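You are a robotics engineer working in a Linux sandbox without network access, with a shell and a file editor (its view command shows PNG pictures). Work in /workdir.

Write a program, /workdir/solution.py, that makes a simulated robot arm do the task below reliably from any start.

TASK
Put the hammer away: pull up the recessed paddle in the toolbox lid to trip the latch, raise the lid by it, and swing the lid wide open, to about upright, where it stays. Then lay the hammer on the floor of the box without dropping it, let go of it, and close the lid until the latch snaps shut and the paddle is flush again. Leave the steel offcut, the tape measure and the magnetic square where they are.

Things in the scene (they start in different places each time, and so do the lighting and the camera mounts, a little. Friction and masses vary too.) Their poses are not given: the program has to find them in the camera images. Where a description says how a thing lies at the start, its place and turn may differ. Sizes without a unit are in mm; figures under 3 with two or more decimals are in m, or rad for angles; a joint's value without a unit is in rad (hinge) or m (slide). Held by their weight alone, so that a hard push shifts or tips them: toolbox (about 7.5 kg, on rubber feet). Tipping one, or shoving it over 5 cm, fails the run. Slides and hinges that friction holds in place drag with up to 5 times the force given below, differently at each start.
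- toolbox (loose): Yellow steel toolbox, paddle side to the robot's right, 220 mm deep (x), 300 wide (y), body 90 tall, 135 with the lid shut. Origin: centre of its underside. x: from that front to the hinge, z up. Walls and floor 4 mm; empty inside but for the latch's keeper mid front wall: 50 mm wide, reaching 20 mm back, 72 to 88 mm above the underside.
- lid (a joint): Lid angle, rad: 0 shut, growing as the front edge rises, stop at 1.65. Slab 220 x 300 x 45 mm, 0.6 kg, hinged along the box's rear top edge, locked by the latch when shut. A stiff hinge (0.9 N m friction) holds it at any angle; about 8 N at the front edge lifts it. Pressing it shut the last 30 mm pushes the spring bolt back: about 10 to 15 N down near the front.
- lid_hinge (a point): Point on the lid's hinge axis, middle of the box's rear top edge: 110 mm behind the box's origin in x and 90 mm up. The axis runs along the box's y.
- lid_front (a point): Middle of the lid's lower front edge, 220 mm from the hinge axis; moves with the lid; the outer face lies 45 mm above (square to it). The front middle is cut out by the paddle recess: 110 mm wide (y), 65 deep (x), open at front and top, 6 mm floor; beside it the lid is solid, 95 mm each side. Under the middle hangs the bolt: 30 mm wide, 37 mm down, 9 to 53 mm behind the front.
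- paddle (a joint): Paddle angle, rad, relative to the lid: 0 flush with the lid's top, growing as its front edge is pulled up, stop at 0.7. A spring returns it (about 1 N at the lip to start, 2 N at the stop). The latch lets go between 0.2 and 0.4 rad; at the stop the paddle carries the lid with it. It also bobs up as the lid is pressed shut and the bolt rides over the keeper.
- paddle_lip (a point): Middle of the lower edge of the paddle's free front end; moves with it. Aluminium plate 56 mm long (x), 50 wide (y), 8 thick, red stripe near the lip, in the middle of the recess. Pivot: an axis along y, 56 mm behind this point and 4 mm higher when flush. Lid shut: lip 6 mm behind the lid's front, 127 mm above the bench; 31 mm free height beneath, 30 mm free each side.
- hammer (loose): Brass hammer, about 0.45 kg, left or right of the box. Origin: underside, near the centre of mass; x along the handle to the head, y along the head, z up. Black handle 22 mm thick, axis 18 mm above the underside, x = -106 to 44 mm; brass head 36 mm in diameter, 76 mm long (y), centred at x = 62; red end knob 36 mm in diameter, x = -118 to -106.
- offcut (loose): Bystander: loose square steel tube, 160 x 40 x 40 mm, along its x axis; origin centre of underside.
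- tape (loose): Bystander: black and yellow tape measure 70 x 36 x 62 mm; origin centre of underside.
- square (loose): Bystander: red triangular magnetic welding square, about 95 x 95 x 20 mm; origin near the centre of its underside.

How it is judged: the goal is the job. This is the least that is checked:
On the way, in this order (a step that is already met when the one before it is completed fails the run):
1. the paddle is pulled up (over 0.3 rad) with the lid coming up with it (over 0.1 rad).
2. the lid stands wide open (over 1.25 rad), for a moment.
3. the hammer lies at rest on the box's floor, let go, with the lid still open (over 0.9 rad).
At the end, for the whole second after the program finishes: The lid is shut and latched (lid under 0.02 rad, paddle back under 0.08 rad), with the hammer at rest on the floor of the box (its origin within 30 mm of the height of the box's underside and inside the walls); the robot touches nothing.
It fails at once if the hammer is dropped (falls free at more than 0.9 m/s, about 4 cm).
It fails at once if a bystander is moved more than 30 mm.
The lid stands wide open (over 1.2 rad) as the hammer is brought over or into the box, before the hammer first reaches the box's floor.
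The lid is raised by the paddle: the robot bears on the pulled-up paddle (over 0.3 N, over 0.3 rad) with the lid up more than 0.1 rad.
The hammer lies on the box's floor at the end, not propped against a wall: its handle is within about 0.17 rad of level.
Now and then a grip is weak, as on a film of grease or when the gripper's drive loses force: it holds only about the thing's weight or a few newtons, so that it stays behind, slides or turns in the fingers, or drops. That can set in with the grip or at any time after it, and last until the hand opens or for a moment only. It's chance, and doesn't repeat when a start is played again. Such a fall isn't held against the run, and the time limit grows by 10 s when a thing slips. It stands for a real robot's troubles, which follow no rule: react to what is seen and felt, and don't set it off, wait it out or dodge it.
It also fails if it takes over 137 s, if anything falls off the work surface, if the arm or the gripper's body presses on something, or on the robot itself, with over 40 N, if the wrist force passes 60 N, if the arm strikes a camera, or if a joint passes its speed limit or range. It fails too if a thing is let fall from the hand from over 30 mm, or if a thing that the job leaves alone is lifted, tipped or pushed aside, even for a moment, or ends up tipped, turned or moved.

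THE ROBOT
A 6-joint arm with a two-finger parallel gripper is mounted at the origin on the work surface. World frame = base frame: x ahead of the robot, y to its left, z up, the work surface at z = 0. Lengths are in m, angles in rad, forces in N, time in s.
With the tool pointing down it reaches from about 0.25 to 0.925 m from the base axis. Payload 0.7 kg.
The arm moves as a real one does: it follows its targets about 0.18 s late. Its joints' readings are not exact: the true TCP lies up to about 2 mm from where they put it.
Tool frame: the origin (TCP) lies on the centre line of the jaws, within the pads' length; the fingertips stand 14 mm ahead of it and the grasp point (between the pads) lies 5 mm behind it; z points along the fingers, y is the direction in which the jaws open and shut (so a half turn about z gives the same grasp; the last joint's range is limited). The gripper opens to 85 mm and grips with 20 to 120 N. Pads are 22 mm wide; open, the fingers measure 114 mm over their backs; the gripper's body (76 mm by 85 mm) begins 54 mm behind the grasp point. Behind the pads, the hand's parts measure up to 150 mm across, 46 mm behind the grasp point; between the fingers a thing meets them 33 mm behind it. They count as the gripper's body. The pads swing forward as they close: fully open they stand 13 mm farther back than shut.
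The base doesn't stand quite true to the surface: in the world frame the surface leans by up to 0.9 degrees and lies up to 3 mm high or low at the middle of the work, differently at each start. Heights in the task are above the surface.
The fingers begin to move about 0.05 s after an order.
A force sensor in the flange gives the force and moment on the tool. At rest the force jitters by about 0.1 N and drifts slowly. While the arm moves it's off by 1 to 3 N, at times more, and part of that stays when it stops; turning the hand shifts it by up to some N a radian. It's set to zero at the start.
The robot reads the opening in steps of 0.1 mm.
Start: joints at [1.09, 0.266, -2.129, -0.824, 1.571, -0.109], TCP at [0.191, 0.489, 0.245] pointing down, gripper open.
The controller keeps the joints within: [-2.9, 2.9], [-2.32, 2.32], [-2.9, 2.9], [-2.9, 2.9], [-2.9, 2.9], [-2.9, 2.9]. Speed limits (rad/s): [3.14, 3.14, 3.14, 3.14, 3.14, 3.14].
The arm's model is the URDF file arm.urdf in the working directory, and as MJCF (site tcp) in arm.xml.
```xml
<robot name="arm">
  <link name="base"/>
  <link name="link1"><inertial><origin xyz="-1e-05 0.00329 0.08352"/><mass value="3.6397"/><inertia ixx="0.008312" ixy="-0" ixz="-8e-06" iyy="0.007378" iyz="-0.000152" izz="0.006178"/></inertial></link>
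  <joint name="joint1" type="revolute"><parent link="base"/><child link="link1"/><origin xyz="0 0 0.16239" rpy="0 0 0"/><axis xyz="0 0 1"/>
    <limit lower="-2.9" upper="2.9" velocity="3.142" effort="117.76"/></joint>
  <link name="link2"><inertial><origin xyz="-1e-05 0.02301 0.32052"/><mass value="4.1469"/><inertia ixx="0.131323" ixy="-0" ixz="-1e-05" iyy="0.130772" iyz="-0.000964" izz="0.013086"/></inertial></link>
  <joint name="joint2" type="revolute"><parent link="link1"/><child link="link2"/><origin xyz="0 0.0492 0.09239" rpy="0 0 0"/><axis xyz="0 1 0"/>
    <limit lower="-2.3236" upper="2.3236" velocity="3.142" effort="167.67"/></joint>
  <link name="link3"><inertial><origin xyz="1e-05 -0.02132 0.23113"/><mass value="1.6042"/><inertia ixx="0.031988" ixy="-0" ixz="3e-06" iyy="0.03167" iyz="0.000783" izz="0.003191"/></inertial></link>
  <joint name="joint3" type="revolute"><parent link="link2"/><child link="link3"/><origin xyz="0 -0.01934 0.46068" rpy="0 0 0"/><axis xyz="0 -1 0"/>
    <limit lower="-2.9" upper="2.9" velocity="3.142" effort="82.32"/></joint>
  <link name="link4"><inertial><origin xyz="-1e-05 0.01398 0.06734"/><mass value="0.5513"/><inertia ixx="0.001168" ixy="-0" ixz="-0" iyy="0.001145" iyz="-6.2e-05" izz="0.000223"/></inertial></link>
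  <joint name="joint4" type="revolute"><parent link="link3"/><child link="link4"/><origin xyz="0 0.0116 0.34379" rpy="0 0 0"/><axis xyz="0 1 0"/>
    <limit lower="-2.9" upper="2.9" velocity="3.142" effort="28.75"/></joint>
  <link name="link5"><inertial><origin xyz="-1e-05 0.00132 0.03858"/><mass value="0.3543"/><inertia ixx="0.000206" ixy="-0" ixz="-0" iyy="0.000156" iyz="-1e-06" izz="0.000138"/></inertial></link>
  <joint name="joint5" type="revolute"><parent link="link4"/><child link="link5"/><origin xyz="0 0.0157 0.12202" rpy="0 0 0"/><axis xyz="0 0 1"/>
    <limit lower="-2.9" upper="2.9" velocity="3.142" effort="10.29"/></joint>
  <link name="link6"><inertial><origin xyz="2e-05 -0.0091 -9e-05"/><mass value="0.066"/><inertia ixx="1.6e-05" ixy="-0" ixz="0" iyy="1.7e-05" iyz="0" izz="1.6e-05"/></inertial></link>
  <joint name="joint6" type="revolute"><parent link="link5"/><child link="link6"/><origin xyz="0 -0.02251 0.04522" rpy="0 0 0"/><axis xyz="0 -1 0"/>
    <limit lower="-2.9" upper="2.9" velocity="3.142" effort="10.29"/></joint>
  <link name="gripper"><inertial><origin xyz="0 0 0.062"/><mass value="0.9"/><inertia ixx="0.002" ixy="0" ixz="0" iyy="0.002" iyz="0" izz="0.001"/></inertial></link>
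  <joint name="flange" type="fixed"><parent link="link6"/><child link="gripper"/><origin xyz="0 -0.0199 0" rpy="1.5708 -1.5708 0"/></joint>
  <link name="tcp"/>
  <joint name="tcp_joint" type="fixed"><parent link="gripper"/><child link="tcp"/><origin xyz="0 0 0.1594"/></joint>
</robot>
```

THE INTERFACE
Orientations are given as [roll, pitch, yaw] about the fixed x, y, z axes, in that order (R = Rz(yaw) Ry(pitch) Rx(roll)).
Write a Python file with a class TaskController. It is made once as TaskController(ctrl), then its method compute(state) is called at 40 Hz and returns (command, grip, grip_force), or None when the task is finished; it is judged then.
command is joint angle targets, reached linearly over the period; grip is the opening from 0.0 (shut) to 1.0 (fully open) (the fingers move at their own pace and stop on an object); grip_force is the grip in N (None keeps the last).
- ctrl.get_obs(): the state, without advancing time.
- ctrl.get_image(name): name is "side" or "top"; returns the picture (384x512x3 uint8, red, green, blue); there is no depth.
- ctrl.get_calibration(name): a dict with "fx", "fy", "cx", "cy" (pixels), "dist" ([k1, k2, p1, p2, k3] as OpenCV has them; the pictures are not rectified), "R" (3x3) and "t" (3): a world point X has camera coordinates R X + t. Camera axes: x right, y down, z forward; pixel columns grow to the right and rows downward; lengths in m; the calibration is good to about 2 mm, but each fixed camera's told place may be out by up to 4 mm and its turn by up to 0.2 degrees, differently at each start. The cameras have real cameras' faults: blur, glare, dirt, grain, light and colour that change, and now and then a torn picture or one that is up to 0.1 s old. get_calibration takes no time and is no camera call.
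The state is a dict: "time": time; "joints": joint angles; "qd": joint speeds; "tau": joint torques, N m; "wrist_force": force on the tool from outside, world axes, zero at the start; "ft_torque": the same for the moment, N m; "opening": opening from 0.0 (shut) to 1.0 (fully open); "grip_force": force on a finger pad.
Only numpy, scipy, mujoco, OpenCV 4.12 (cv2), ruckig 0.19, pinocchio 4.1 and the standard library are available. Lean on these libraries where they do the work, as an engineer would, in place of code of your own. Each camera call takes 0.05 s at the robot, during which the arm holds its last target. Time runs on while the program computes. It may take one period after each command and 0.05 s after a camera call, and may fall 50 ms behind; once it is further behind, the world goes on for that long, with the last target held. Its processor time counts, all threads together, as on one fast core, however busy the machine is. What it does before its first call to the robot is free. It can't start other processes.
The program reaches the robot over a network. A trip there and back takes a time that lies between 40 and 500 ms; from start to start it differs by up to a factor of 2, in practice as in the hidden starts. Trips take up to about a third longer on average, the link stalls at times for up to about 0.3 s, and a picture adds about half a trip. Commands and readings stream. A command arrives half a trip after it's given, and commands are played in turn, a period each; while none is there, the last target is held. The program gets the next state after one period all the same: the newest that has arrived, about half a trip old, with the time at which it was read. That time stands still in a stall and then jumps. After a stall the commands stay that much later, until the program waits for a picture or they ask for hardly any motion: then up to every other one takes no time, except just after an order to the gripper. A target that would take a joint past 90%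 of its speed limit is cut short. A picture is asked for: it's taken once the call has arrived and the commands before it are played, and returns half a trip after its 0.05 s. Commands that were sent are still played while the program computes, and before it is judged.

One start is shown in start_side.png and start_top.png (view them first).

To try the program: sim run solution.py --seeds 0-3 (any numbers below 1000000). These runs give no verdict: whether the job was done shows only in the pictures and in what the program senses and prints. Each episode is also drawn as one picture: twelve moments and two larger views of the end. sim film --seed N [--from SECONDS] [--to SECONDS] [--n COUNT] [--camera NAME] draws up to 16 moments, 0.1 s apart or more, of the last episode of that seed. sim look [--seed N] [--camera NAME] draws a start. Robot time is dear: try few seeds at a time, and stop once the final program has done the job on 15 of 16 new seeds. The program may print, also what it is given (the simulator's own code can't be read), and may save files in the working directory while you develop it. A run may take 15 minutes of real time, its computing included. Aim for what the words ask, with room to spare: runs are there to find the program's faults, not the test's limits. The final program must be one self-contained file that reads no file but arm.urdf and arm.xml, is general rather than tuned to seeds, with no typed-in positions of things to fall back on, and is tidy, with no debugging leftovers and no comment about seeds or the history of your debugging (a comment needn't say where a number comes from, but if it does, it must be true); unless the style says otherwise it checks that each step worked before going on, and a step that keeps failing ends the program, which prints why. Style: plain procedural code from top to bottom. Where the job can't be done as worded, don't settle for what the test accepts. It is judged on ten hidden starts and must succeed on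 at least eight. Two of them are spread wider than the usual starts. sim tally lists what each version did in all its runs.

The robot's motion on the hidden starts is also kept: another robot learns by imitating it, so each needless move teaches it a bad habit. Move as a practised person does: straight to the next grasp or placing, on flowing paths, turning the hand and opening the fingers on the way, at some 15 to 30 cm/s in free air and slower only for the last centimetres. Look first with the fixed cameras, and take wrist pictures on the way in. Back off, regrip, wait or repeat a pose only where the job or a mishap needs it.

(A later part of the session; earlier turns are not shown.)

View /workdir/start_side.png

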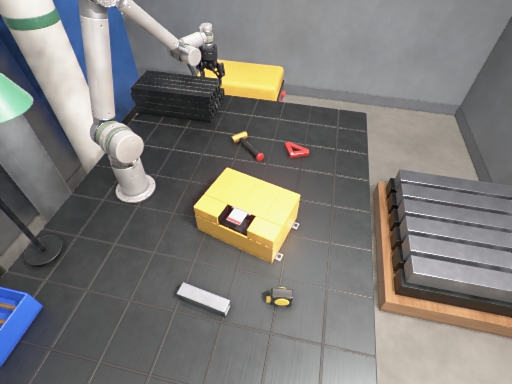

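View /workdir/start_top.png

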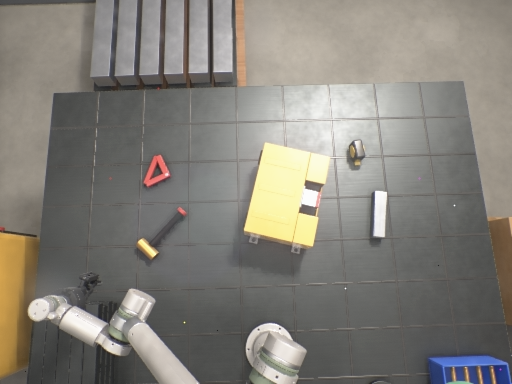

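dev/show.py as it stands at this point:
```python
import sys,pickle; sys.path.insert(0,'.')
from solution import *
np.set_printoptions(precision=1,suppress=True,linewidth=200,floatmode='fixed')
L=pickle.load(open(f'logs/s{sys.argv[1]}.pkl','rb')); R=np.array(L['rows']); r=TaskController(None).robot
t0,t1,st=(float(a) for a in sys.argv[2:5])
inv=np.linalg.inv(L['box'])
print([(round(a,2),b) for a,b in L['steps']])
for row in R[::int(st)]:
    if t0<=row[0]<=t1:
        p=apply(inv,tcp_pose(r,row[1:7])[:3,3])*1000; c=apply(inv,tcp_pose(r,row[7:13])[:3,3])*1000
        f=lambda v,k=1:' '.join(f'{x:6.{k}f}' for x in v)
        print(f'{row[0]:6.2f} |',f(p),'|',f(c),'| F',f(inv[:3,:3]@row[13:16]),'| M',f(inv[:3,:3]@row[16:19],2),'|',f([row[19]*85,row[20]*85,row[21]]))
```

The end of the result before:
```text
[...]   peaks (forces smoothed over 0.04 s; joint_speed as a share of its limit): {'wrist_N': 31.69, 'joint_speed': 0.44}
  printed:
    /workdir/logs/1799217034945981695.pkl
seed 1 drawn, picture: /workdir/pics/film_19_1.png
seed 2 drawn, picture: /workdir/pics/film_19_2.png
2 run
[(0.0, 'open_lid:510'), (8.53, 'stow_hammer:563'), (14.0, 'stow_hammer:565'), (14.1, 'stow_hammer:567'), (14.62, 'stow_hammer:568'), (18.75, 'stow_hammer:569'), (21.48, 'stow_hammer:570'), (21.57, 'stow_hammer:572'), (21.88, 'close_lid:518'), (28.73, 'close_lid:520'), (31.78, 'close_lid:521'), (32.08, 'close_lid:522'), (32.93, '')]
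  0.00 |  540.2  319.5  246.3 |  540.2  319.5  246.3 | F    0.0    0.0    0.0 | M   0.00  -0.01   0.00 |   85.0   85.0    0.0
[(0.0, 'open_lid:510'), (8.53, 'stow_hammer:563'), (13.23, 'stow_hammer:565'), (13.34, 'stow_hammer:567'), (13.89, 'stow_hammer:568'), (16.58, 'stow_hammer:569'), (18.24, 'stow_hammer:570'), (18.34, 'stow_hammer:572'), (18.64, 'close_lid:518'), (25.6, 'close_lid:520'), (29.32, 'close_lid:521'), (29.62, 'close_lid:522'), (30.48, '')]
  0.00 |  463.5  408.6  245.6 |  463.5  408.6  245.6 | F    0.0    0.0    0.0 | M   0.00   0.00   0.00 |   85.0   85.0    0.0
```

```bash
cd /workdir; for a in "1 4.6 9.2 5" "1 20.3 22 3" "1 27.5 33 4" "2 4.2 9.2 5" "2 17.3 19 3" "2 24.5 30.5 4"; do echo $a; python dev/show.py $a | tail -n +2; done
```

```bash
cd /workdir; cat > dev/pics.py <<'E'
import sys,pickle,cv2,numpy as np
rows=[]
for s in sys.argv[1:]:
    L=pickle.load(open(f'logs/s{s}.pkl','rb'))
    t=[cv2.resize(p[2][60:330,110:410] if p[1]=='side' else p[2][50:320,110:410],None,fx=1.6,fy=1.6,interpolation=cv2.INTER_CUBIC) for p in L['pics'][2:6]]
    t+=[t[0]*0]*(4-len(t)); rows.append(np.hstack(t))
cv2.imwrite('/tmp/a.png',np.vstack(rows)[...,::-1])
E
python dev/pics.py 0 1 2
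```

View /tmp/a.png

```text
1 4.6 9.2 5
  4.71 | -157.5   -0.6  121.2 | -133.6   -0.1  111.2 | F    2.8    5.9   -0.1 | M   0.09   0.52  -0.04 |    0.0    0.0    0.0
  4.83 | -153.4    1.0  114.0 | -128.7   -0.1  112.9 | F    3.3    6.4    1.5 | M   0.11   0.53  -0.03 |    0.0    0.0    0.0
  4.96 | -144.9    1.4  107.8 | -124.1   -0.0  114.9 | F    2.7    7.3   -0.2 | M   0.11   0.55  -0.03 |    0.0    0.0    0.0
  5.08 | -137.1    0.9  107.7 | -119.6   -0.0  117.0 | F    4.3    6.8    0.4 | M   0.11   0.52  -0.03 |    0.0    0.0    0.0
  5.21 | -131.4    0.2  110.9 | -115.2   -0.0  119.4 | F    3.7    5.9    0.6 | M   0.09   0.51  -0.04 |    0.0    0.0    0.0
  5.33 | -126.5   -0.1  113.7 | -111.5   -0.0  123.0 | F    3.9    6.9    0.4 | M   0.11   0.51  -0.04 |    0.0    0.0    0.0
  5.46 | -121.8   -0.1  116.0 | -108.6   -0.0  128.1 | F    3.1    6.8    0.5 | M   0.11   0.52  -0.04 |    0.0    0.0    0.0
  5.58 | -117.3   -0.0  118.3 | -105.6   -0.0  133.3 | F    3.4    6.6    0.4 | M   0.11   0.52  -0.04 |    0.0    0.0    0.0
  5.71 | -114.6   -0.1  121.4 | -101.2   -0.1  137.3 | F   -6.0    7.3   -2.1 | M   0.15   1.60   0.03 |   -0.0    0.0    3.2
  5.83 | -112.3   -0.1  125.9 |  -95.9   -0.1  140.6 | F   -1.3    6.5   -1.1 | M   0.11   1.11  -0.03 |   -0.0    0.0    1.8
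  5.96 | -108.9   -0.5  130.9 |  -91.0   -0.1  145.2 | F   -0.1    7.5   -1.1 | M   0.13   0.98  -0.04 |   -0.0    0.0    1.5
  6.08 | -104.0   -0.5  135.4 |  -87.1   -0.1  153.4 | F   -0.6    5.5    0.1 | M   0.09   0.92  -0.08 |   -0.0    0.0    1.3
  6.21 |  -98.0    0.3  138.9 |  -82.6   -0.1  165.7 | F    1.1    6.7   -0.2 | M   0.08   0.88  -0.11 |    0.0    0.0    1.2
  6.33 |  -93.3    0.2  142.8 |  -75.9   -0.1  181.3 | F   -2.0    7.9   -1.7 | M   0.19   1.27   0.11 |   -0.0    0.0    2.2
  6.46 |  -90.6    0.3  148.8 |  -66.8   -0.2  198.3 | F   -8.4    4.7   -7.5 | M  -0.05   2.72  -0.31 |   -0.0    0.0    6.3
  6.58 |  -87.2    0.3  158.9 |  -55.8   -0.2  215.0 | F   -7.9    4.7   -5.4 | M  -0.11   2.65  -0.42 |   -0.0    0.0    6.2
  6.71 |  -81.5    0.2  173.0 |  -43.3   -0.2  230.5 | F   -8.1    6.1   -3.9 | M  -0.13   2.53  -0.43 |   -0.0    0.0    6.0
  6.83 |  -73.3    0.1  189.3 |  -29.4   -0.1  244.7 | F   -5.1    4.3   -6.5 | M  -0.19   2.39  -0.45 |   -0.0    0.0    5.6
  6.96 |  -62.9   -0.0  206.0 |  -14.1   -0.1  257.6 | F   -3.3    4.1   -4.1 | M  -0.29   2.26  -0.49 |   -0.0    0.0    5.1
  7.08 |  -50.6   -0.1  222.0 |    2.3   -0.1  268.9 | F   -2.4    2.9   -4.5 | M  -0.42   2.13  -0.60 |   -0.0    0.0    4.6
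  7.21 |  -36.8   -0.1  236.6 |   19.8   -0.1  278.5 | F   -1.0    2.7   -5.9 | M  -0.60   2.03  -0.70 |   -0.0    0.0    4.0
  7.33 |  -21.8   -0.0  249.8 |   38.1   -0.1  286.5 | F   -0.2    1.9   -5.4 | M  -0.69   1.96  -0.69 |    0.0    0.0    3.5
  7.46 |   -5.8    0.3  261.6 |   57.0   -0.1  292.6 | F   -0.2    2.3   -4.6 | M  -0.55   1.87  -0.53 |    0.0    0.0    3.3
  7.58 |   11.0    0.6  271.9 |   76.5   -0.1  297.0 | F    0.5    4.0   -5.2 | M  -0.38   1.76  -0.36 |    0.0    0.0    3.0
  7.71 |   28.7    0.8  280.6 |   96.2   -0.1  299.4 | F    0.3    4.5   -4.0 | M  -0.22   1.68  -0.24 |   -0.0    0.0    2.8
  7.83 |   47.2    1.0  287.7 |  115.2   -0.1  300.1 | F    2.0    6.5   -3.0 | M  -0.07   1.56  -0.17 |   -0.0    0.0    2.6
  7.96 |   66.3    1.1  293.0 |  131.6   -0.1  299.4 | F    1.3    5.1   -2.3 | M   0.03   1.46  -0.11 |   -0.0    0.0    2.5
  8.08 |   85.8    1.1  296.6 |  144.2   -0.0  298.0 | F    1.8    7.1   -1.9 | M   0.09   1.33  -0.10 |   -0.0    0.0    2.3
  8.21 |  105.2    1.1  298.4 |  152.9   -0.0  296.6 | F    3.5    6.4   -2.8 | M   0.11   1.19  -0.11 |    0.0    0.0    2.1
  8.33 |  122.9    1.0  298.8 |  157.2   -0.0  295.8 | F    2.7    6.8   -1.0 | M   0.08   1.07  -0.12 |    0.0    0.0    2.0
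  8.46 |  137.4    1.0  298.1 |  158.1   -0.0  295.7 | F    3.7    6.6   -0.9 | M   0.04   0.96  -0.14 |    0.0    0.0    1.8
  9.00 |  158.0    0.2  298.1 |  158.1   -0.0  295.7 | F    5.8   10.6    4.3 | M   0.76   0.49  -0.10 |    0.0    0.0    2.5
  9.12 |  158.4    0.0  297.8 |  158.1   -0.0  298.2 | F    6.2   11.7    6.4 | M   0.94   0.36  -0.10 |    0.0    0.0    2.9
1 20.3 22 3
 20.30 |   -5.0   44.9   28.0 |   -5.0   44.9   24.6 | F   11.4    0.4   -0.5 | M  -0.00  -0.06  -0.19 |    0.0    0.0    0.0
 20.38 |   -5.0   44.9   27.5 |   -5.0   44.9   24.0 | F   11.5    0.2   -0.2 | M  -0.01  -0.06  -0.20 |    0.0    0.0    0.0
 20.45 |   -5.1   44.9   26.8 |   -5.0   44.9   23.4 | F   11.4   -0.4   -0.6 | M  -0.00  -0.06  -0.19 |    0.0    0.0    0.0
 20.52 |   -5.1   44.8   26.3 |   -5.0   44.9   22.8 | F   11.4   -0.3    0.3 | M   0.01  -0.05  -0.18 |    0.0    0.0    0.0
 20.60 |   -5.1   44.9   25.7 |   -5.0   44.9   22.2 | F   11.0    0.2    0.4 | M   0.01  -0.06  -0.18 |    0.0    0.0    0.0
 20.68 |   -5.0   44.8   25.1 |   -5.0   44.9   21.6 | F   10.6    0.1    0.9 | M   0.02  -0.05  -0.18 |    0.0    0.0    0.0
 20.75 |   -5.1   44.8   24.5 |   -5.0   44.9   21.0 | F   10.8    0.6    0.9 | M   0.02  -0.06  -0.18 |    0.0    0.0    0.0
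 20.82 |   -5.1   44.9   23.9 |   -5.0   44.9   20.4 | F   10.9    0.4    1.0 | M   0.01  -0.06  -0.18 |    0.0    0.0    0.0
 20.90 |   -5.0   44.9   23.3 |   -5.0   44.9   19.8 | F   10.4    0.5    0.1 | M   0.01  -0.06  -0.18 |    0.0    0.0    0.0
 20.98 |   -5.0   44.8   22.7 |   -5.0   44.9   19.2 | F   11.1   -0.1    0.6 | M   0.01  -0.06  -0.19 |    0.0    0.0    0.0
 21.05 |   -5.0   44.9   22.1 |   -5.0   44.9   18.6 | F   11.0    0.1    0.5 | M   0.01  -0.05  -0.19 |    0.0    0.0    0.0
 21.12 |   -5.0   44.9   21.5 |   -5.0   44.9   18.0 | F   11.0    0.2    0.5 | M   0.01  -0.06  -0.18 |    0.0    0.0    0.0
 21.20 |   -5.0   44.9   20.9 |   -5.0   44.9   17.4 | F   11.0   -0.6   -0.1 | M   0.00  -0.05  -0.17 |    0.0    0.0    0.0
 21.27 |   -5.1   44.9   20.3 |   -5.0   44.9   16.8 | F   11.6   -0.4    0.1 | M   0.00  -0.06  -0.19 |    0.0    0.0    0.0
 21.35 |   -5.0   44.9   19.7 |   -5.0   44.9   16.2 | F   11.5    0.1    0.3 | M   0.01  -0.06  -0.19 |    0.0    0.0    0.0
 21.43 |   -5.0   44.9   19.1 |   -5.0   44.9   15.6 | F   11.4   -0.1    0.7 | M   0.02  -0.06  -0.19 |    0.0    0.0    0.0
 21.50 |   -5.1   44.8   18.9 |   -5.1   44.8   18.9 | F   13.7    7.6   10.9 | M   1.47  -0.44  -0.20 |    0.0    0.0    5.0
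 21.57 |   -5.1   44.7   18.8 |   -5.1   44.8   18.9 | F   14.8   11.8   15.9 | M   2.34  -0.67  -0.20 |    0.0   52.0    7.5
 21.65 |   -5.1   44.7   18.8 |   -5.1   44.8   18.9 | F   16.1   16.5   21.6 | M   3.27  -0.92  -0.18 |    0.0   52.0   10.2
 21.73 |   -5.1   44.6   18.7 |   -5.1   44.8   18.9 | F   17.2   22.6   28.2 | M   4.38  -1.20  -0.19 |    0.0   52.0   13.5
 21.80 |   -5.2   44.6   18.7 |   -5.1   44.8   18.9 | F   18.0   24.5   30.5 | M   4.82  -1.31  -0.18 |    0.0   52.0   14.7
 21.88 |   -5.2   44.6   18.7 |   -5.1   44.8   18.9 | F   16.0   19.7   27.0 | M   3.81  -0.85  -0.15 |    0.5   52.0   13.1
1 27.5 33 4
 27.58 |  -29.6   89.4  235.1 |  -63.6   89.9  189.9 | F   12.4    7.0    0.9 | M   0.05  -0.49  -0.16 |    0.0    0.0    0.8
 27.68 |  -40.8   89.5  222.6 |  -67.2   89.9  183.3 | F   10.3    6.3    1.7 | M  -0.00  -0.39  -0.16 |    0.0    0.0    0.7
 27.78 |  -49.7   89.7  211.1 |  -69.9   90.0  177.8 | F   11.1    7.0    1.1 | M  -0.00  -0.33  -0.16 |   -0.0    0.0    0.6
 27.88 |  -56.6   89.8  201.2 |  -72.0   90.0  173.2 | F   10.3    6.5    0.3 | M   0.01  -0.31  -0.15 |   -0.0    0.0    0.5
 27.98 |  -61.7   89.9  192.9 |  -73.7   90.0  169.3 | F   10.1    6.1    0.4 | M   0.03  -0.27  -0.15 |    0.0    0.0    0.5
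 28.08 |  -65.7   89.9  185.9 |  -74.9   90.0  166.3 | F   10.0    5.6    0.9 | M   0.04  -0.24  -0.14 |    0.0    0.0    0.4
 28.18 |  -68.7   89.9  180.0 |  -75.9   90.0  163.9 | F   10.6    6.4    0.7 | M   0.05  -0.23  -0.14 |    0.0    0.0    0.4
 28.28 |  -71.1   90.0  175.1 |  -76.7   90.0  161.5 | F    9.2    6.4    1.2 | M   0.06  -0.21  -0.15 |    0.0    0.0    0.4
 28.38 |  -72.8   89.9  171.1 |  -77.6   90.0  159.3 | F   10.5    8.8    4.0 | M   0.46  -0.54  -0.17 |    0.0    0.0    1.9
 28.48 |  -74.0   89.9  167.8 |  -78.2   90.0  157.8 | F   12.2    8.6    4.7 | M   0.48  -0.65  -0.17 |    0.0    0.0    2.1
 28.58 |  -75.0   89.9  165.1 |  -78.4   90.0  157.1 | F   12.8    8.9    4.4 | M   0.54  -0.79  -0.18 |    0.0    0.0    2.2
 28.68 |  -75.9   89.8  162.6 |  -78.5   90.0  156.9 | F   13.6    8.8    4.3 | M   0.48  -0.80  -0.17 |    0.0    0.0    2.4
 28.78 |  -76.9   89.8  160.4 |  -78.5   90.0  156.8 | F   12.4    6.6    4.3 | M   0.24  -0.70  -0.15 |    0.0    0.0    1.9
 28.88 |  -78.0   89.9  158.6 |  -78.5   90.0  156.5 | F   10.8    5.6    1.7 | M  -0.06  -0.34  -0.14 |   -0.0    0.0    0.8
 28.98 |  -78.6   90.0  157.3 |  -78.5   90.0  156.2 | F   10.3    5.3    0.9 | M  -0.07  -0.22  -0.14 |   -0.0    0.0    0.5
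 29.08 |  -78.8   90.0  157.0 |  -78.5   90.0  155.9 | F   10.4    5.2    1.3 | M  -0.02  -0.23  -0.14 |   -0.0    0.0    0.5
 29.18 |  -78.8   90.0  156.9 |  -78.5   90.0  155.6 | F   10.7    5.9    1.3 | M   0.09  -0.21  -0.14 |    0.0    0.0    0.5
 29.28 |  -78.8   90.0  156.7 |  -78.5   90.0  155.3 | F   10.1    6.1    1.2 | M   0.10  -0.10  -0.14 |    0.0    0.0    0.6
 29.38 |  -78.9   90.0  156.4 |  -78.5   90.0  155.0 | F    9.3    6.5    1.7 | M   0.13   0.03  -0.15 |    0.0    0.0    0.7
 29.48 |  -78.9   90.0  156.2 |  -78.5   90.0  154.7 | F    8.7    6.7    1.9 | M   0.18   0.16  -0.14 |    0.0    0.0    0.8
 29.58 |  -78.9   90.0  155.9 |  -78.5   90.0  154.4 | F    7.8    6.7    2.1 | M   0.20   0.26  -0.14 |    0.0    0.0    0.8
 29.68 |  -78.9   90.0  155.6 |  -78.5   90.0  154.1 | F    7.6    6.4    2.1 | M   0.17   0.30  -0.14 |    0.0    0.0    0.8
 29.78 |  -78.8   89.9  155.3 |  -78.5   90.0  153.8 | F    7.8    6.8    2.0 | M   0.12   0.26  -0.14 |    0.0    0.0    0.8
 29.88 |  -78.7   89.9  154.9 |  -78.5   89.9  153.5 | F    7.9    6.3    1.5 | M   0.05   0.21  -0.14 |    0.0    0.0    0.6
 29.98 |  -78.6   90.0  154.5 |  -78.5   89.9  153.2 | F    8.3    6.0    0.9 | M  -0.01   0.11  -0.14 |   -0.0    0.0    0.4
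 30.08 |  -78.4   90.3  153.8 |  -78.5   89.9  152.9 | F    8.9    6.9    0.7 | M   0.04  -0.03  -0.15 |    0.0    0.0    0.0
 30.18 |  -78.4   90.3  153.4 |  -78.5   89.9  152.6 | F    9.4    6.9    0.3 | M   0.04  -0.04  -0.15 |    0.0    0.0    0.0
 30.28 |  -78.5   90.2  153.3 |  -78.5   89.9  152.3 | F    9.3    6.6    0.3 | M   0.04  -0.05  -0.15 |    0.0    0.0    0.0
 30.38 |  -78.5   90.1  153.1 |  -78.5   89.9  152.0 | F    9.6    6.4    0.6 | M   0.04  -0.05  -0.15 |    0.0    0.0    0.0
 30.48 |  -78.6   89.9  153.0 |  -78.5   89.9  151.7 | F    9.8    6.0    0.3 | M   0.03  -0.05  -0.14 |    0.0    0.0    0.0
 30.58 |  -78.7   89.9  152.8 |  -78.5   89.9  151.4 | F    9.7    5.9    0.6 | M   0.04  -0.05  -0.14 |    0.0    0.0    0.0
 30.68 |  -78.6   90.0  152.4 |  -78.5   89.9  151.1 | F   10.0    5.9    0.3 | M   0.04  -0.05  -0.14 |    0.0    0.0    0.0
 30.78 |  -78.5   90.1  152.0 |  -78.5   89.9  150.8 | F   10.0    6.1    0.5 | M   0.03  -0.05  -0.14 |    0.0    0.0    0.0
 30.88 |  -78.5   90.0  151.7 |  -78.5   89.9  150.5 | F    9.5    5.9    0.7 | M   0.04  -0.04  -0.14 |    0.0    0.0    0.0
 30.98 |  -78.6   90.0  151.5 |  -78.5   89.9  150.2 | F    9.1    5.8    0.4 | M   0.03  -0.05  -0.13 |    0.0    0.0    0.0
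 31.08 |  -78.6   90.0  151.2 |  -78.5   89.9  149.9 | F    9.4    5.9    0.0 | M   0.03  -0.05  -0.14 |    0.0    0.0    0.0
 31.18 |  -78.6   90.0  150.9 |  -78.5   89.9  149.6 | F    9.4    6.1    0.3 | M   0.03  -0.04  -0.15 |    0.0    0.0    0.0
 31.28 |  -78.7   90.0  150.5 |  -78.5   89.9  149.3 | F    8.9    6.5    0.5 | M   0.04  -0.04  -0.15 |    0.0    0.0    0.0
 31.38 |  -78.7   90.0  150.3 |  -78.5   89.9  149.0 | F    8.7    6.5    0.5 | M   0.04  -0.05  -0.14 |    0.0    0.0    0.1
 31.48 |  -78.7   89.9  150.2 |  -78.5   89.9  148.7 | F   10.0    8.3    3.5 | M   0.39  -0.23  -0.14 |    0.0    0.0    1.4
 31.58 |  -78.7   89.9  150.1 |  -78.5   89.9  148.4 | F   10.5   10.1    5.9 | M   0.70  -0.38  -0.15 |    0.0    0.0    2.7
 31.68 |  -78.7   89.9  150.1 |  -78.5   89.9  148.1 | F   11.6   11.9    8.4 | M   1.04  -0.55  -0.15 |    0.0    0.0    4.0
 31.78 |  -78.8   89.8  150.1 |  -78.8   89.8  150.1 | F   12.4   13.3   10.6 | M   1.33  -0.67  -0.16 |    0.0    0.0    5.0
 31.88 |  -78.8   89.8  150.0 |  -78.8   89.8  150.1 | F   12.8   15.0   12.6 | M   1.59  -0.78  -0.17 |    0.0    0.0    6.0
 31.98 |  -78.8   89.8  150.0 |  -78.8   89.8  150.1 | F   13.7   16.2   14.8 | M   1.91  -0.91  -0.16 |    0.0    0.0    7.1
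 32.08 |  -78.8   89.8  150.0 |  -78.8   89.8  150.1 | F   14.0   17.4   16.3 | M   2.12  -0.99  -0.16 |    0.0    0.0    7.9
 32.18 |  -78.8   89.8  150.0 |  -78.8   89.8  150.6 | F   14.3   17.2   16.4 | M   2.08  -1.04  -0.17 |    0.0    0.0    7.9
 32.28 |  -78.8   89.8  150.0 |  -78.8   89.7  155.2 | F   14.3   17.3   16.3 | M   2.08  -1.04  -0.16 |    0.0    0.0    7.9
 32.38 |  -78.8   89.8  150.0 |  -78.9   89.6  167.1 | F   14.3   17.3   16.3 | M   2.08  -1.04  -0.17 |    0.0    0.0    7.9
 32.48 |  -78.8   89.8  150.0 |  -79.0   89.5  185.0 | F   14.3   17.3   16.3 | M   2.08  -1.04  -0.17 |    0.0    0.0    7.9
 32.58 |  -78.8   89.8  150.0 |  -78.9   89.6  202.9 | F   14.2   17.1   16.8 | M   2.02  -1.00  -0.17 |    0.0    0.0    8.1
 32.68 |  -78.0   91.4  150.3 |  -78.8   89.7  214.9 | F    8.8    6.7    0.5 | M   0.04  -0.02  -0.15 |   -0.0    0.0    0.0
 32.78 |  -77.2   93.0  157.5 |  -78.8   89.8  219.5 | F    9.7    6.5   -0.8 | M   0.04  -0.06  -0.14 |    0.0    0.0    0.0
 32.88 |  -77.8   91.9  173.7 |  -78.8   89.8  220.1 | F    9.5    6.1    0.6 | M   0.03  -0.04  -0.14 |    0.0    0.0    0.0
2 4.2 9.2 5
  4.30 | -143.9   10.7  168.1 | -155.1   -0.1  116.9 | F   -0.8    3.1   -0.2 | M  -0.06   0.59  -0.03 |    0.0    0.0    0.0
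  4.42 | -153.9    4.6  150.7 | -148.9   -0.1  111.9 | F   -1.1    5.4   -0.4 | M  -0.03   0.60  -0.02 |    0.0    0.0    0.0
  4.55 | -158.7    0.2  137.6 | -141.8   -0.1  110.4 | F   -0.7    4.0    0.4 | M  -0.02   0.59  -0.03 |    0.0    0.0    0.0
  4.67 | -158.3   -0.4  126.2 | -135.3   -0.1  110.8 | F   -1.0    3.8    0.8 | M  -0.02   0.58  -0.01 |    0.0    0.0    0.0
  4.79 | -155.9    0.2  117.9 | -130.2   -0.1  112.3 | F   -0.5    3.3   -0.4 | M  -0.01   0.59  -0.00 |    0.0    0.0    0.0
  4.92 | -148.7    0.2  112.7 | -125.6   -0.1  114.3 | F   -1.6    4.6   -0.5 | M  -0.02   0.58  -0.01 |    0.0    0.0    0.0
  5.05 | -141.1    0.1  111.1 | -121.0   -0.0  116.3 | F   -1.2    4.6   -0.6 | M  -0.03   0.57  -0.01 |    0.0    0.0    0.0
  5.17 | -134.2    0.4  110.3 | -116.6   -0.0  118.6 | F   -1.2    3.9   -0.3 | M  -0.02   0.56  -0.00 |    0.0    0.0    0.0
  5.30 | -128.7    0.6  110.8 | -112.6   -0.0  121.7 | F   -0.5    4.6   -0.9 | M  -0.02   0.57  -0.02 |    0.0    0.0    0.0
  5.42 | -124.2    0.3  113.6 | -109.5   -0.1  126.3 | F   -0.2    4.7   -0.1 | M  -0.03   0.57  -0.02 |    0.0    0.0    0.0
  5.55 | -119.8    0.1  116.4 | -106.7   -0.1  131.7 | F   -1.2    4.6   -0.3 | M  -0.03   0.56  -0.01 |    0.0    0.0    0.0
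  5.67 | -115.6    0.1  119.2 | -102.7   -0.1  136.1 | F   -4.9    3.5   -2.3 | M  -0.05   1.21  -0.06 |   -0.0    0.0    1.9
  5.80 | -113.5   -0.7  123.1 |  -97.6   -0.1  139.5 | F   -7.3    4.9   -1.7 | M   0.04   1.33   0.10 |   -0.0    0.0    2.2
  5.92 | -110.6   -1.3  128.0 |  -92.5   -0.1  143.4 | F   -6.3    5.1   -1.2 | M  -0.02   1.13   0.01 |   -0.0    0.0    1.7
  6.05 | -106.8   -1.2  133.0 |  -88.3   -0.1  150.3 | F   -4.8    4.7   -0.9 | M  -0.07   1.02  -0.07 |   -0.0    0.0    1.4
  6.17 | -101.8   -0.7  136.9 |  -84.2   -0.1  161.4 | F   -4.0    3.5   -1.0 | M  -0.06   0.96  -0.07 |   -0.0    0.0    1.2
  6.30 |  -96.0    0.3  140.4 |  -78.3   -0.2  176.1 | F   -4.8    2.0   -1.8 | M  -0.08   0.94  -0.10 |   -0.0    0.0    1.2
  6.42 |  -91.8    0.4  145.1 |  -69.9   -0.2  192.9 | F  -14.7    4.1   -8.6 | M  -0.05   3.02  -0.06 |   -0.0    0.0    7.0
  6.55 |  -89.2    0.2  153.0 |  -59.5   -0.2  209.7 | F  -18.5    6.6   -5.4 | M   0.28   2.93   0.52 |    0.0    0.0    7.4
  6.67 |  -84.9    0.2  164.8 |  -47.5   -0.2  225.6 | F  -19.3    7.9   -4.8 | M   0.36   2.86   0.61 |    0.0    0.0    7.4
  6.80 |  -78.2    0.2  179.8 |  -34.0   -0.2  240.3 | F  -17.1    6.7   -2.9 | M   0.42   2.72   0.64 |    0.0    0.0    7.2
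  6.92 |  -69.2    0.3  196.3 |  -19.1   -0.2  253.5 | F  -16.7    7.5   -0.3 | M   0.43   2.53   0.59 |    0.0    0.0    6.8
  7.05 |  -58.1    0.4  212.6 |   -3.1   -0.1  265.3 | F  -13.9    7.4   -1.4 | M   0.37   2.34   0.46 |    0.0    0.0    6.2
  7.17 |  -45.3    0.4  228.1 |   14.0   -0.1  275.5 | F  -11.7    6.0   -1.6 | M   0.23   2.18   0.26 |    0.0    0.0    5.5
  7.30 |  -31.1    0.6  242.2 |   32.0   -0.1  284.0 | F   -9.9    3.7   -2.2 | M   0.02   2.04   0.06 |   -0.0    0.0    4.7
  7.42 |  -15.7    0.9  254.7 |   50.7   -0.2  290.8 | F  -10.3    0.9   -4.0 | M  -0.52   1.93  -0.33 |   -0.0    0.0    4.2
  7.55 |    0.7    1.5  265.6 |   70.0   -0.2  295.7 | F   -8.8   -4.6   -1.8 | M  -1.45   1.82  -0.88 |   -0.0    0.0    4.0
  7.67 |   17.9    2.0  274.8 |   89.7   -0.2  298.8 | F   -8.4   -4.6   -2.5 | M  -1.33   1.71  -0.70 |   -0.0    0.0    3.6
  7.80 |   35.9    2.4  282.5 |  109.1   -0.2  300.1 | F   -7.5   -1.8   -2.0 | M  -1.17   1.61  -0.52 |   -0.0    0.0    3.3
  7.92 |   54.5    2.8  288.3 |  126.7   -0.1  299.8 | F   -7.6   -0.8   -1.7 | M  -1.03   1.51  -0.37 |    0.0    0.0    3.0
  8.05 |   73.6    3.4  292.8 |  140.5   -0.1  298.5 | F   -5.4    1.4   -2.4 | M  -0.54   1.47  -0.16 |    0.0    0.0    2.4
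  8.18 |   93.0    3.9  297.5 |  150.5   -0.1  297.0 | F   -6.5    3.8   -2.8 | M  -0.12   1.34  -0.01 |    0.0    0.0    2.2
  8.30 |  111.7    4.0  299.0 |  156.3   -0.0  296.0 | F   -4.6    4.5   -2.5 | M  -0.07   1.21  -0.01 |    0.0    0.0    2.0
  8.43 |  128.1    4.1  298.7 |  158.0   -0.0  295.7 | F   -5.7    2.5   -1.6 | M  -0.03   1.08   0.00 |    0.0    0.0    1.8
  9.02 |  157.5    2.7  295.2 |  158.1   -0.0  295.7 | F   -4.3    6.9    0.3 | M   0.60   0.82   0.04 |    0.0    0.0    1.8
  9.14 |  157.6    2.7  295.2 |  158.1   -0.0  297.2 | F   -4.3    6.9    0.1 | M   0.62   0.82   0.04 |    0.0    0.0    1.8
2 17.3 19 3
 17.36 |   -5.0   45.2   34.6 |   -5.0   44.8   30.8 | F    2.3    2.9   -4.0 | M  -0.07  -0.02   0.03 |   19.1    0.0   58.7
 17.44 |   -5.0   45.3   33.9 |   -5.0   44.8   30.2 | F    1.9    2.5   -5.2 | M  -0.07  -0.00   0.03 |   19.1    0.0   58.7
 17.52 |   -5.0   45.4   33.3 |   -5.0   44.7   29.6 | F    2.1    2.0   -4.7 | M  -0.08  -0.01   0.02 |   19.1    0.0   58.7
 17.59 |   -5.0   45.5   32.7 |   -5.0   44.7   29.0 | F    2.1    1.7   -4.6 | M  -0.07  -0.01   0.03 |   19.1    0.0   58.7
 17.67 |   -5.0   45.6   32.1 |   -5.0   44.7   28.4 | F    1.9    2.3   -4.6 | M  -0.07  -0.01   0.03 |   19.1    0.0   58.7
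 17.74 |   -5.0   45.7   31.5 |   -5.0   44.7   27.8 | F    1.9    2.0   -4.4 | M  -0.07  -0.01   0.03 |   19.1    0.0   58.7
 17.82 |   -5.0   45.8   30.9 |   -5.0   44.7   27.2 | F    2.1    2.3   -4.2 | M  -0.08  -0.02   0.04 |   19.1    0.0   58.7
 17.89 |   -5.0   45.9   30.2 |   -5.0   44.7   26.6 | F    2.1    2.6   -4.4 | M  -0.07  -0.01   0.03 |   19.1    0.0   58.7
 17.97 |   -5.0   46.0   29.7 |   -5.0   44.7   26.0 | F    2.1    2.2   -4.2 | M  -0.07  -0.01   0.02 |   19.1    0.0   58.7
 18.04 |   -5.0   46.1   29.0 |   -5.0   44.7   25.4 | F    1.6    2.2   -3.9 | M  -0.07  -0.02   0.03 |   19.1    0.0   58.7
 18.12 |   -5.0   45.9   28.5 |   -5.0   44.7   24.8 | F    2.5    2.3   -3.1 | M   0.00  -0.04   0.03 |   19.1    0.0   58.8
 18.19 |   -5.0   45.4   28.0 |   -5.0   44.7   24.2 | F    2.5    2.1   -1.9 | M   0.09  -0.04   0.02 |   19.1    0.0   58.8
 18.27 |   -5.0   45.0   27.8 |   -5.0   45.2   27.8 | F    2.5    6.0    6.6 | M   0.72  -0.04   0.06 |   19.1    0.0   59.7
 18.34 |   -5.0   44.8   27.7 |   -5.0   45.2   27.8 | F    2.3    9.2   13.9 | M   1.41   0.02   0.05 |   19.1   52.0   60.4
 18.41 |   -5.0   44.5   27.6 |   -5.0   45.2   27.8 | F    2.1   12.1   19.7 | M   1.87   0.07   0.08 |   19.1   52.0   60.9
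 18.49 |   -5.0   44.3   27.5 |   -5.0   45.2   27.8 | F    1.3   16.2   26.7 | M   2.53   0.14   0.09 |   19.1   52.0   61.6
 18.57 |   -5.0   43.9   27.4 |   -5.0   45.2   27.8 | F    1.4   15.9   30.0 | M   2.54   0.18   0.10 |   19.1   52.0   61.9
 18.64 |   -5.0   43.9   27.4 |   -5.0   45.2   27.8 | F    1.2   14.9   28.0 | M   2.31   0.20   0.11 |   19.1   52.0   61.8
2 24.5 30.5 4
 24.52 |  -34.9   88.5  230.6 |  -66.6   89.8  184.3 | F    1.0    3.9    0.8 | M  -0.04  -0.44   0.02 |    0.0    0.0    0.7
 24.62 |  -45.0   88.6  219.3 |  -69.4   89.9  178.7 | F    1.6    3.3    0.5 | M  -0.07  -0.36   0.02 |   -0.0    0.0    0.6
 24.73 |  -53.0   88.8  209.0 |  -71.7   89.9  173.9 | F    1.1    3.9    0.1 | M  -0.08  -0.31   0.01 |   -0.0    0.0    0.6
 24.82 |  -59.2   88.9  200.1 |  -73.4   89.9  169.9 | F    2.0    4.4    0.7 | M  -0.08  -0.26   0.01 |   -0.0    0.0    0.5
 24.93 |  -63.9   89.0  192.4 |  -74.7   89.9  166.8 | F    2.0    4.1    0.2 | M  -0.07  -0.23   0.00 |   -0.0    0.0    0.5
 25.02 |  -67.5   89.1  185.9 |  -75.7   89.9  164.3 | F    2.0    4.0   -0.2 | M  -0.07  -0.21   0.01 |   -0.0    0.0    0.4
 25.12 |  -70.3   89.2  180.4 |  -76.6   89.9  161.9 | F    1.9    3.7    0.9 | M  -0.04  -0.19  -0.00 |   -0.0    0.0    0.4
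 25.23 |  -72.4   89.2  175.5 |  -77.4   89.9  159.7 | F    1.4    3.5    0.5 | M  -0.14  -0.15   0.01 |   -0.0    0.0    0.4
 25.32 |  -74.0   89.2  171.0 |  -78.1   90.0  158.0 | F    0.1    3.4   -0.0 | M  -0.22  -0.01   0.01 |   -0.0    0.0    0.5
 25.43 |  -75.2   89.2  167.5 |  -78.4   90.0  157.1 | F    1.0    4.6    5.1 | M  -0.02  -0.00  -0.01 |   -0.0    0.0    2.4
 25.52 |  -76.2   89.2  164.6 |  -78.5   90.0  156.9 | F   -0.1    3.8    6.7 | M  -0.06   0.05   0.01 |   -0.0    0.0    2.6
 25.62 |  -77.0   89.2  162.1 |  -78.5   90.0  156.9 | F    0.6    4.1    6.1 | M  -0.09  -0.03   0.01 |   -0.0    0.0    2.8
 25.73 |  -77.7   89.2  160.1 |  -78.5   90.0  156.6 | F    1.1    4.0    5.5 | M  -0.15  -0.13   0.00 |   -0.0    0.0    2.8
 25.82 |  -78.1   89.2  158.7 |  -78.5   90.0  156.2 | F    1.4    2.6    5.0 | M  -0.29  -0.17   0.01 |   -0.0    0.0    2.3
 25.93 |  -78.4   89.2  157.9 |  -78.5   90.0  155.9 | F    1.6    0.9    4.8 | M  -0.47  -0.19   0.02 |   -0.0    0.0    2.1
 26.02 |  -78.5   89.2  157.6 |  -78.5   89.9  155.6 | F    1.7    0.5    4.9 | M  -0.57  -0.19   0.02 |   -0.0    0.0    2.1
 26.12 |  -78.5   89.3  157.3 |  -78.5   89.9  155.3 | F    0.7   -0.2    4.6 | M  -0.70  -0.09   0.03 |   -0.0    0.0    2.1
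 26.23 |  -78.6   89.4  156.9 |  -78.5   89.9  155.0 | F   -0.3    0.1    4.2 | M  -0.73   0.10   0.03 |   -0.0    0.0    1.8
 26.32 |  -78.5   90.1  156.1 |  -78.5   89.9  154.7 | F   -1.1    2.3    2.4 | M  -0.47   0.18   0.03 |   -0.0    0.0    1.2
 26.43 |  -78.4   90.7  155.4 |  -78.5   89.9  154.4 | F   -1.0    2.9    1.6 | M  -0.31   0.17   0.02 |   -0.0    0.0    0.8
 26.52 |  -78.5   90.6  155.1 |  -78.5   89.9  154.1 | F   -2.1    3.6    1.7 | M  -0.13   0.35   0.02 |    0.0    0.0    0.9
 26.62 |  -78.5   90.6  154.8 |  -78.5   89.9  153.8 | F   -2.9    4.3    2.0 | M   0.02   0.39   0.02 |    0.0    0.0    0.9
 26.73 |  -78.5   90.6  154.5 |  -78.5   89.9  153.5 | F   -2.9    5.2    1.7 | M   0.12   0.35   0.02 |    0.0    0.0    0.9
 26.82 |  -78.5   90.5  154.2 |  -78.5   89.9  153.2 | F   -2.6    5.6    2.3 | M   0.21   0.28   0.01 |    0.0    0.0    0.9
 26.93 |  -78.5   90.4  154.0 |  -78.5   89.8  152.9 | F   -2.0    6.0    2.2 | M   0.26   0.20   0.01 |    0.0    0.0    0.8
 27.02 |  -78.5   90.3  153.7 |  -78.5   89.8  152.6 | F   -1.5    5.8    1.7 | M   0.26   0.11   0.01 |    0.0    0.0    0.8
 27.12 |  -78.5   90.2  153.5 |  -78.5   89.8  152.3 | F   -1.0    5.9    1.5 | M   0.25   0.07   0.01 |    0.0    0.0    0.7
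 27.23 |  -78.5   90.1  153.3 |  -78.5   89.8  152.0 | F   -1.0    5.3    1.5 | M   0.25   0.08   0.01 |    0.0    0.0    0.7
 27.32 |  -78.6   89.9  153.0 |  -78.5   89.8  151.7 | F   -1.3    6.0    1.9 | M   0.25   0.10   0.01 |    0.0    0.0    0.8
 27.43 |  -78.6   89.9  152.8 |  -78.5   89.8  151.4 | F   -1.6    6.1    1.9 | M   0.26   0.16   0.00 |    0.0    0.0    0.8
 27.52 |  -78.6   89.8  152.5 |  -78.5   89.8  151.1 | F   -1.8    5.5    1.9 | M   0.22   0.17   0.01 |    0.0    0.0    0.8
 27.62 |  -78.6   89.8  152.2 |  -78.5   89.8  150.7 | F   -1.9    5.4    1.9 | M   0.21   0.22   0.01 |    0.0    0.0    0.7
 27.73 |  -78.6   89.7  151.9 |  -78.5   89.8  150.4 | F   -1.2    5.0    2.1 | M   0.13   0.19   0.01 |    0.0    0.0    0.6
 27.82 |  -78.6   89.7  151.6 |  -78.5   89.8  150.1 | F   -1.0    4.6    1.3 | M   0.04   0.14   0.01 |    0.0    0.0    0.4
 27.92 |  -78.6   89.7  151.3 |  -78.5   89.8  149.8 | F   -0.7    4.3    0.9 | M  -0.04   0.06   0.02 |    0.0    0.0    0.2
 28.02 |  -78.6   89.8  150.9 |  -78.5   89.8  149.5 | F    0.3    3.9    0.4 | M  -0.02  -0.00  -0.00 |    0.0    0.0    0.0
 28.12 |  -78.6   89.9  150.6 |  -78.5   89.8  149.2 | F    0.4    3.9    0.2 | M  -0.03  -0.01   0.01 |    0.0    0.0    0.0
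 28.23 |  -78.6   89.8  150.3 |  -78.5   89.8  148.9 | F    0.3    3.7    0.7 | M  -0.02  -0.01  -0.00 |    0.0    0.0    0.0
 28.32 |  -78.6   89.8  150.0 |  -78.5   89.8  148.6 | F    0.0    4.0    0.6 | M  -0.02  -0.00   0.00 |    0.0    0.0    0.0
 28.43 |  -78.6   89.8  149.7 |  -78.5   89.8  148.3 | F    0.3    3.6    0.6 | M  -0.02  -0.01   0.00 |    0.0    0.0    0.0
 28.52 |  -78.6   89.8  149.4 |  -78.5   89.8  148.0 | F   -0.0    3.6    0.5 | M  -0.02  -0.00   0.00 |    0.0    0.0    0.0
 28.62 |  -78.6   89.8  149.1 |  -78.5   89.8  147.7 | F    0.2    3.6    0.3 | M  -0.02  -0.01  -0.00 |    0.0    0.0    0.0
 28.73 |  -78.6   89.8  148.8 |  -78.5   89.8  147.4 | F   -0.0    3.1    0.7 | M  -0.01  -0.01   0.00 |    0.0    0.0    0.0
 28.82 |  -78.6   89.8  148.5 |  -78.5   89.8  147.1 | F    0.0    3.2    0.8 | M  -0.01  -0.00   0.01 |    0.0    0.0    0.0
 28.93 |  -78.6   89.8  148.2 |  -78.5   89.8  146.8 | F    0.6    3.4    0.7 | M  -0.02  -0.00  -0.00 |    0.0    0.0    0.0
 29.02 |  -78.6   89.8  147.9 |  -78.5   89.8  146.5 | F    0.1    3.6    0.5 | M  -0.02  -0.00   0.00 |    0.0    0.0    0.0
 29.12 |  -78.6   89.8  147.6 |  -78.5   89.8  146.2 | F   -0.1    3.5    1.1 | M   0.01  -0.01   0.01 |    0.0    0.0    0.3
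 29.23 |  -78.6   89.7  147.5 |  -78.5   89.8  145.9 | F   -0.3    6.2    6.6 | M   0.53  -0.09   0.03 |    0.0    0.0    2.9
 29.32 |  -78.6   89.7  147.5 |  -78.6   89.7  147.5 | F    0.3    8.7   10.6 | M   0.95  -0.13   0.03 |    0.0    0.0    5.1
 29.43 |  -78.6   89.6  147.4 |  -78.6   89.7  147.5 | F    0.4   10.8   15.3 | M   1.37  -0.16   0.02 |    0.0    0.0    7.3
 29.52 |  -78.6   89.6  147.3 |  -78.6   89.7  147.5 | F    0.3   13.3   19.6 | M   1.79  -0.20   0.02 |    0.0    0.0    9.4
 29.62 |  -78.7   89.6  147.3 |  -78.6   89.7  147.5 | F    0.3   15.5   23.8 | M   2.20  -0.22   0.01 |    0.0    0.0   11.5
 29.73 |  -78.6   89.6  147.3 |  -78.6   89.7  148.0 | F    0.4   15.7   24.4 | M   2.20  -0.20   0.01 |    0.0    0.0   11.7
 29.82 |  -78.6   89.6  147.3 |  -78.7   89.5  152.5 | F    0.6   15.5   24.4 | M   2.19  -0.21   0.02 |    0.0    0.0   11.7
 29.93 |  -78.6   89.6  147.3 |  -78.8   89.1  164.1 | F    0.5   15.4   24.2 | M   2.20  -0.20   0.01 |    0.0    0.0   11.7
 30.02 |  -78.7   89.6  147.3 |  -78.8   88.8  181.9 | F    0.3   15.6   24.0 | M   2.20  -0.21   0.02 |    0.0    0.0   11.7
 30.12 |  -78.6   89.8  147.3 |  -78.8   89.0  200.0 | F   -1.0    7.8   18.4 | M   0.78   0.06   0.01 |    0.0    0.0    9.0
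 30.23 |  -78.2   91.8  147.7 |  -78.7   89.5  212.2 | F    0.4    4.8   -0.2 | M  -0.04  -0.00   0.01 |    0.0    0.0    0.0
 30.32 |  -77.7   93.7  153.0 |  -78.6   89.7  216.9 | F    0.2    4.0   -0.4 | M  -0.03   0.00  -0.00 |    0.0    0.0    0.0
 30.43 |  -77.9   93.0  165.8 |  -78.6   89.7  217.5 | F    0.1    3.8   -0.7 | M  -0.04  -0.00   0.00 |    0.0    0.0    0.0
```

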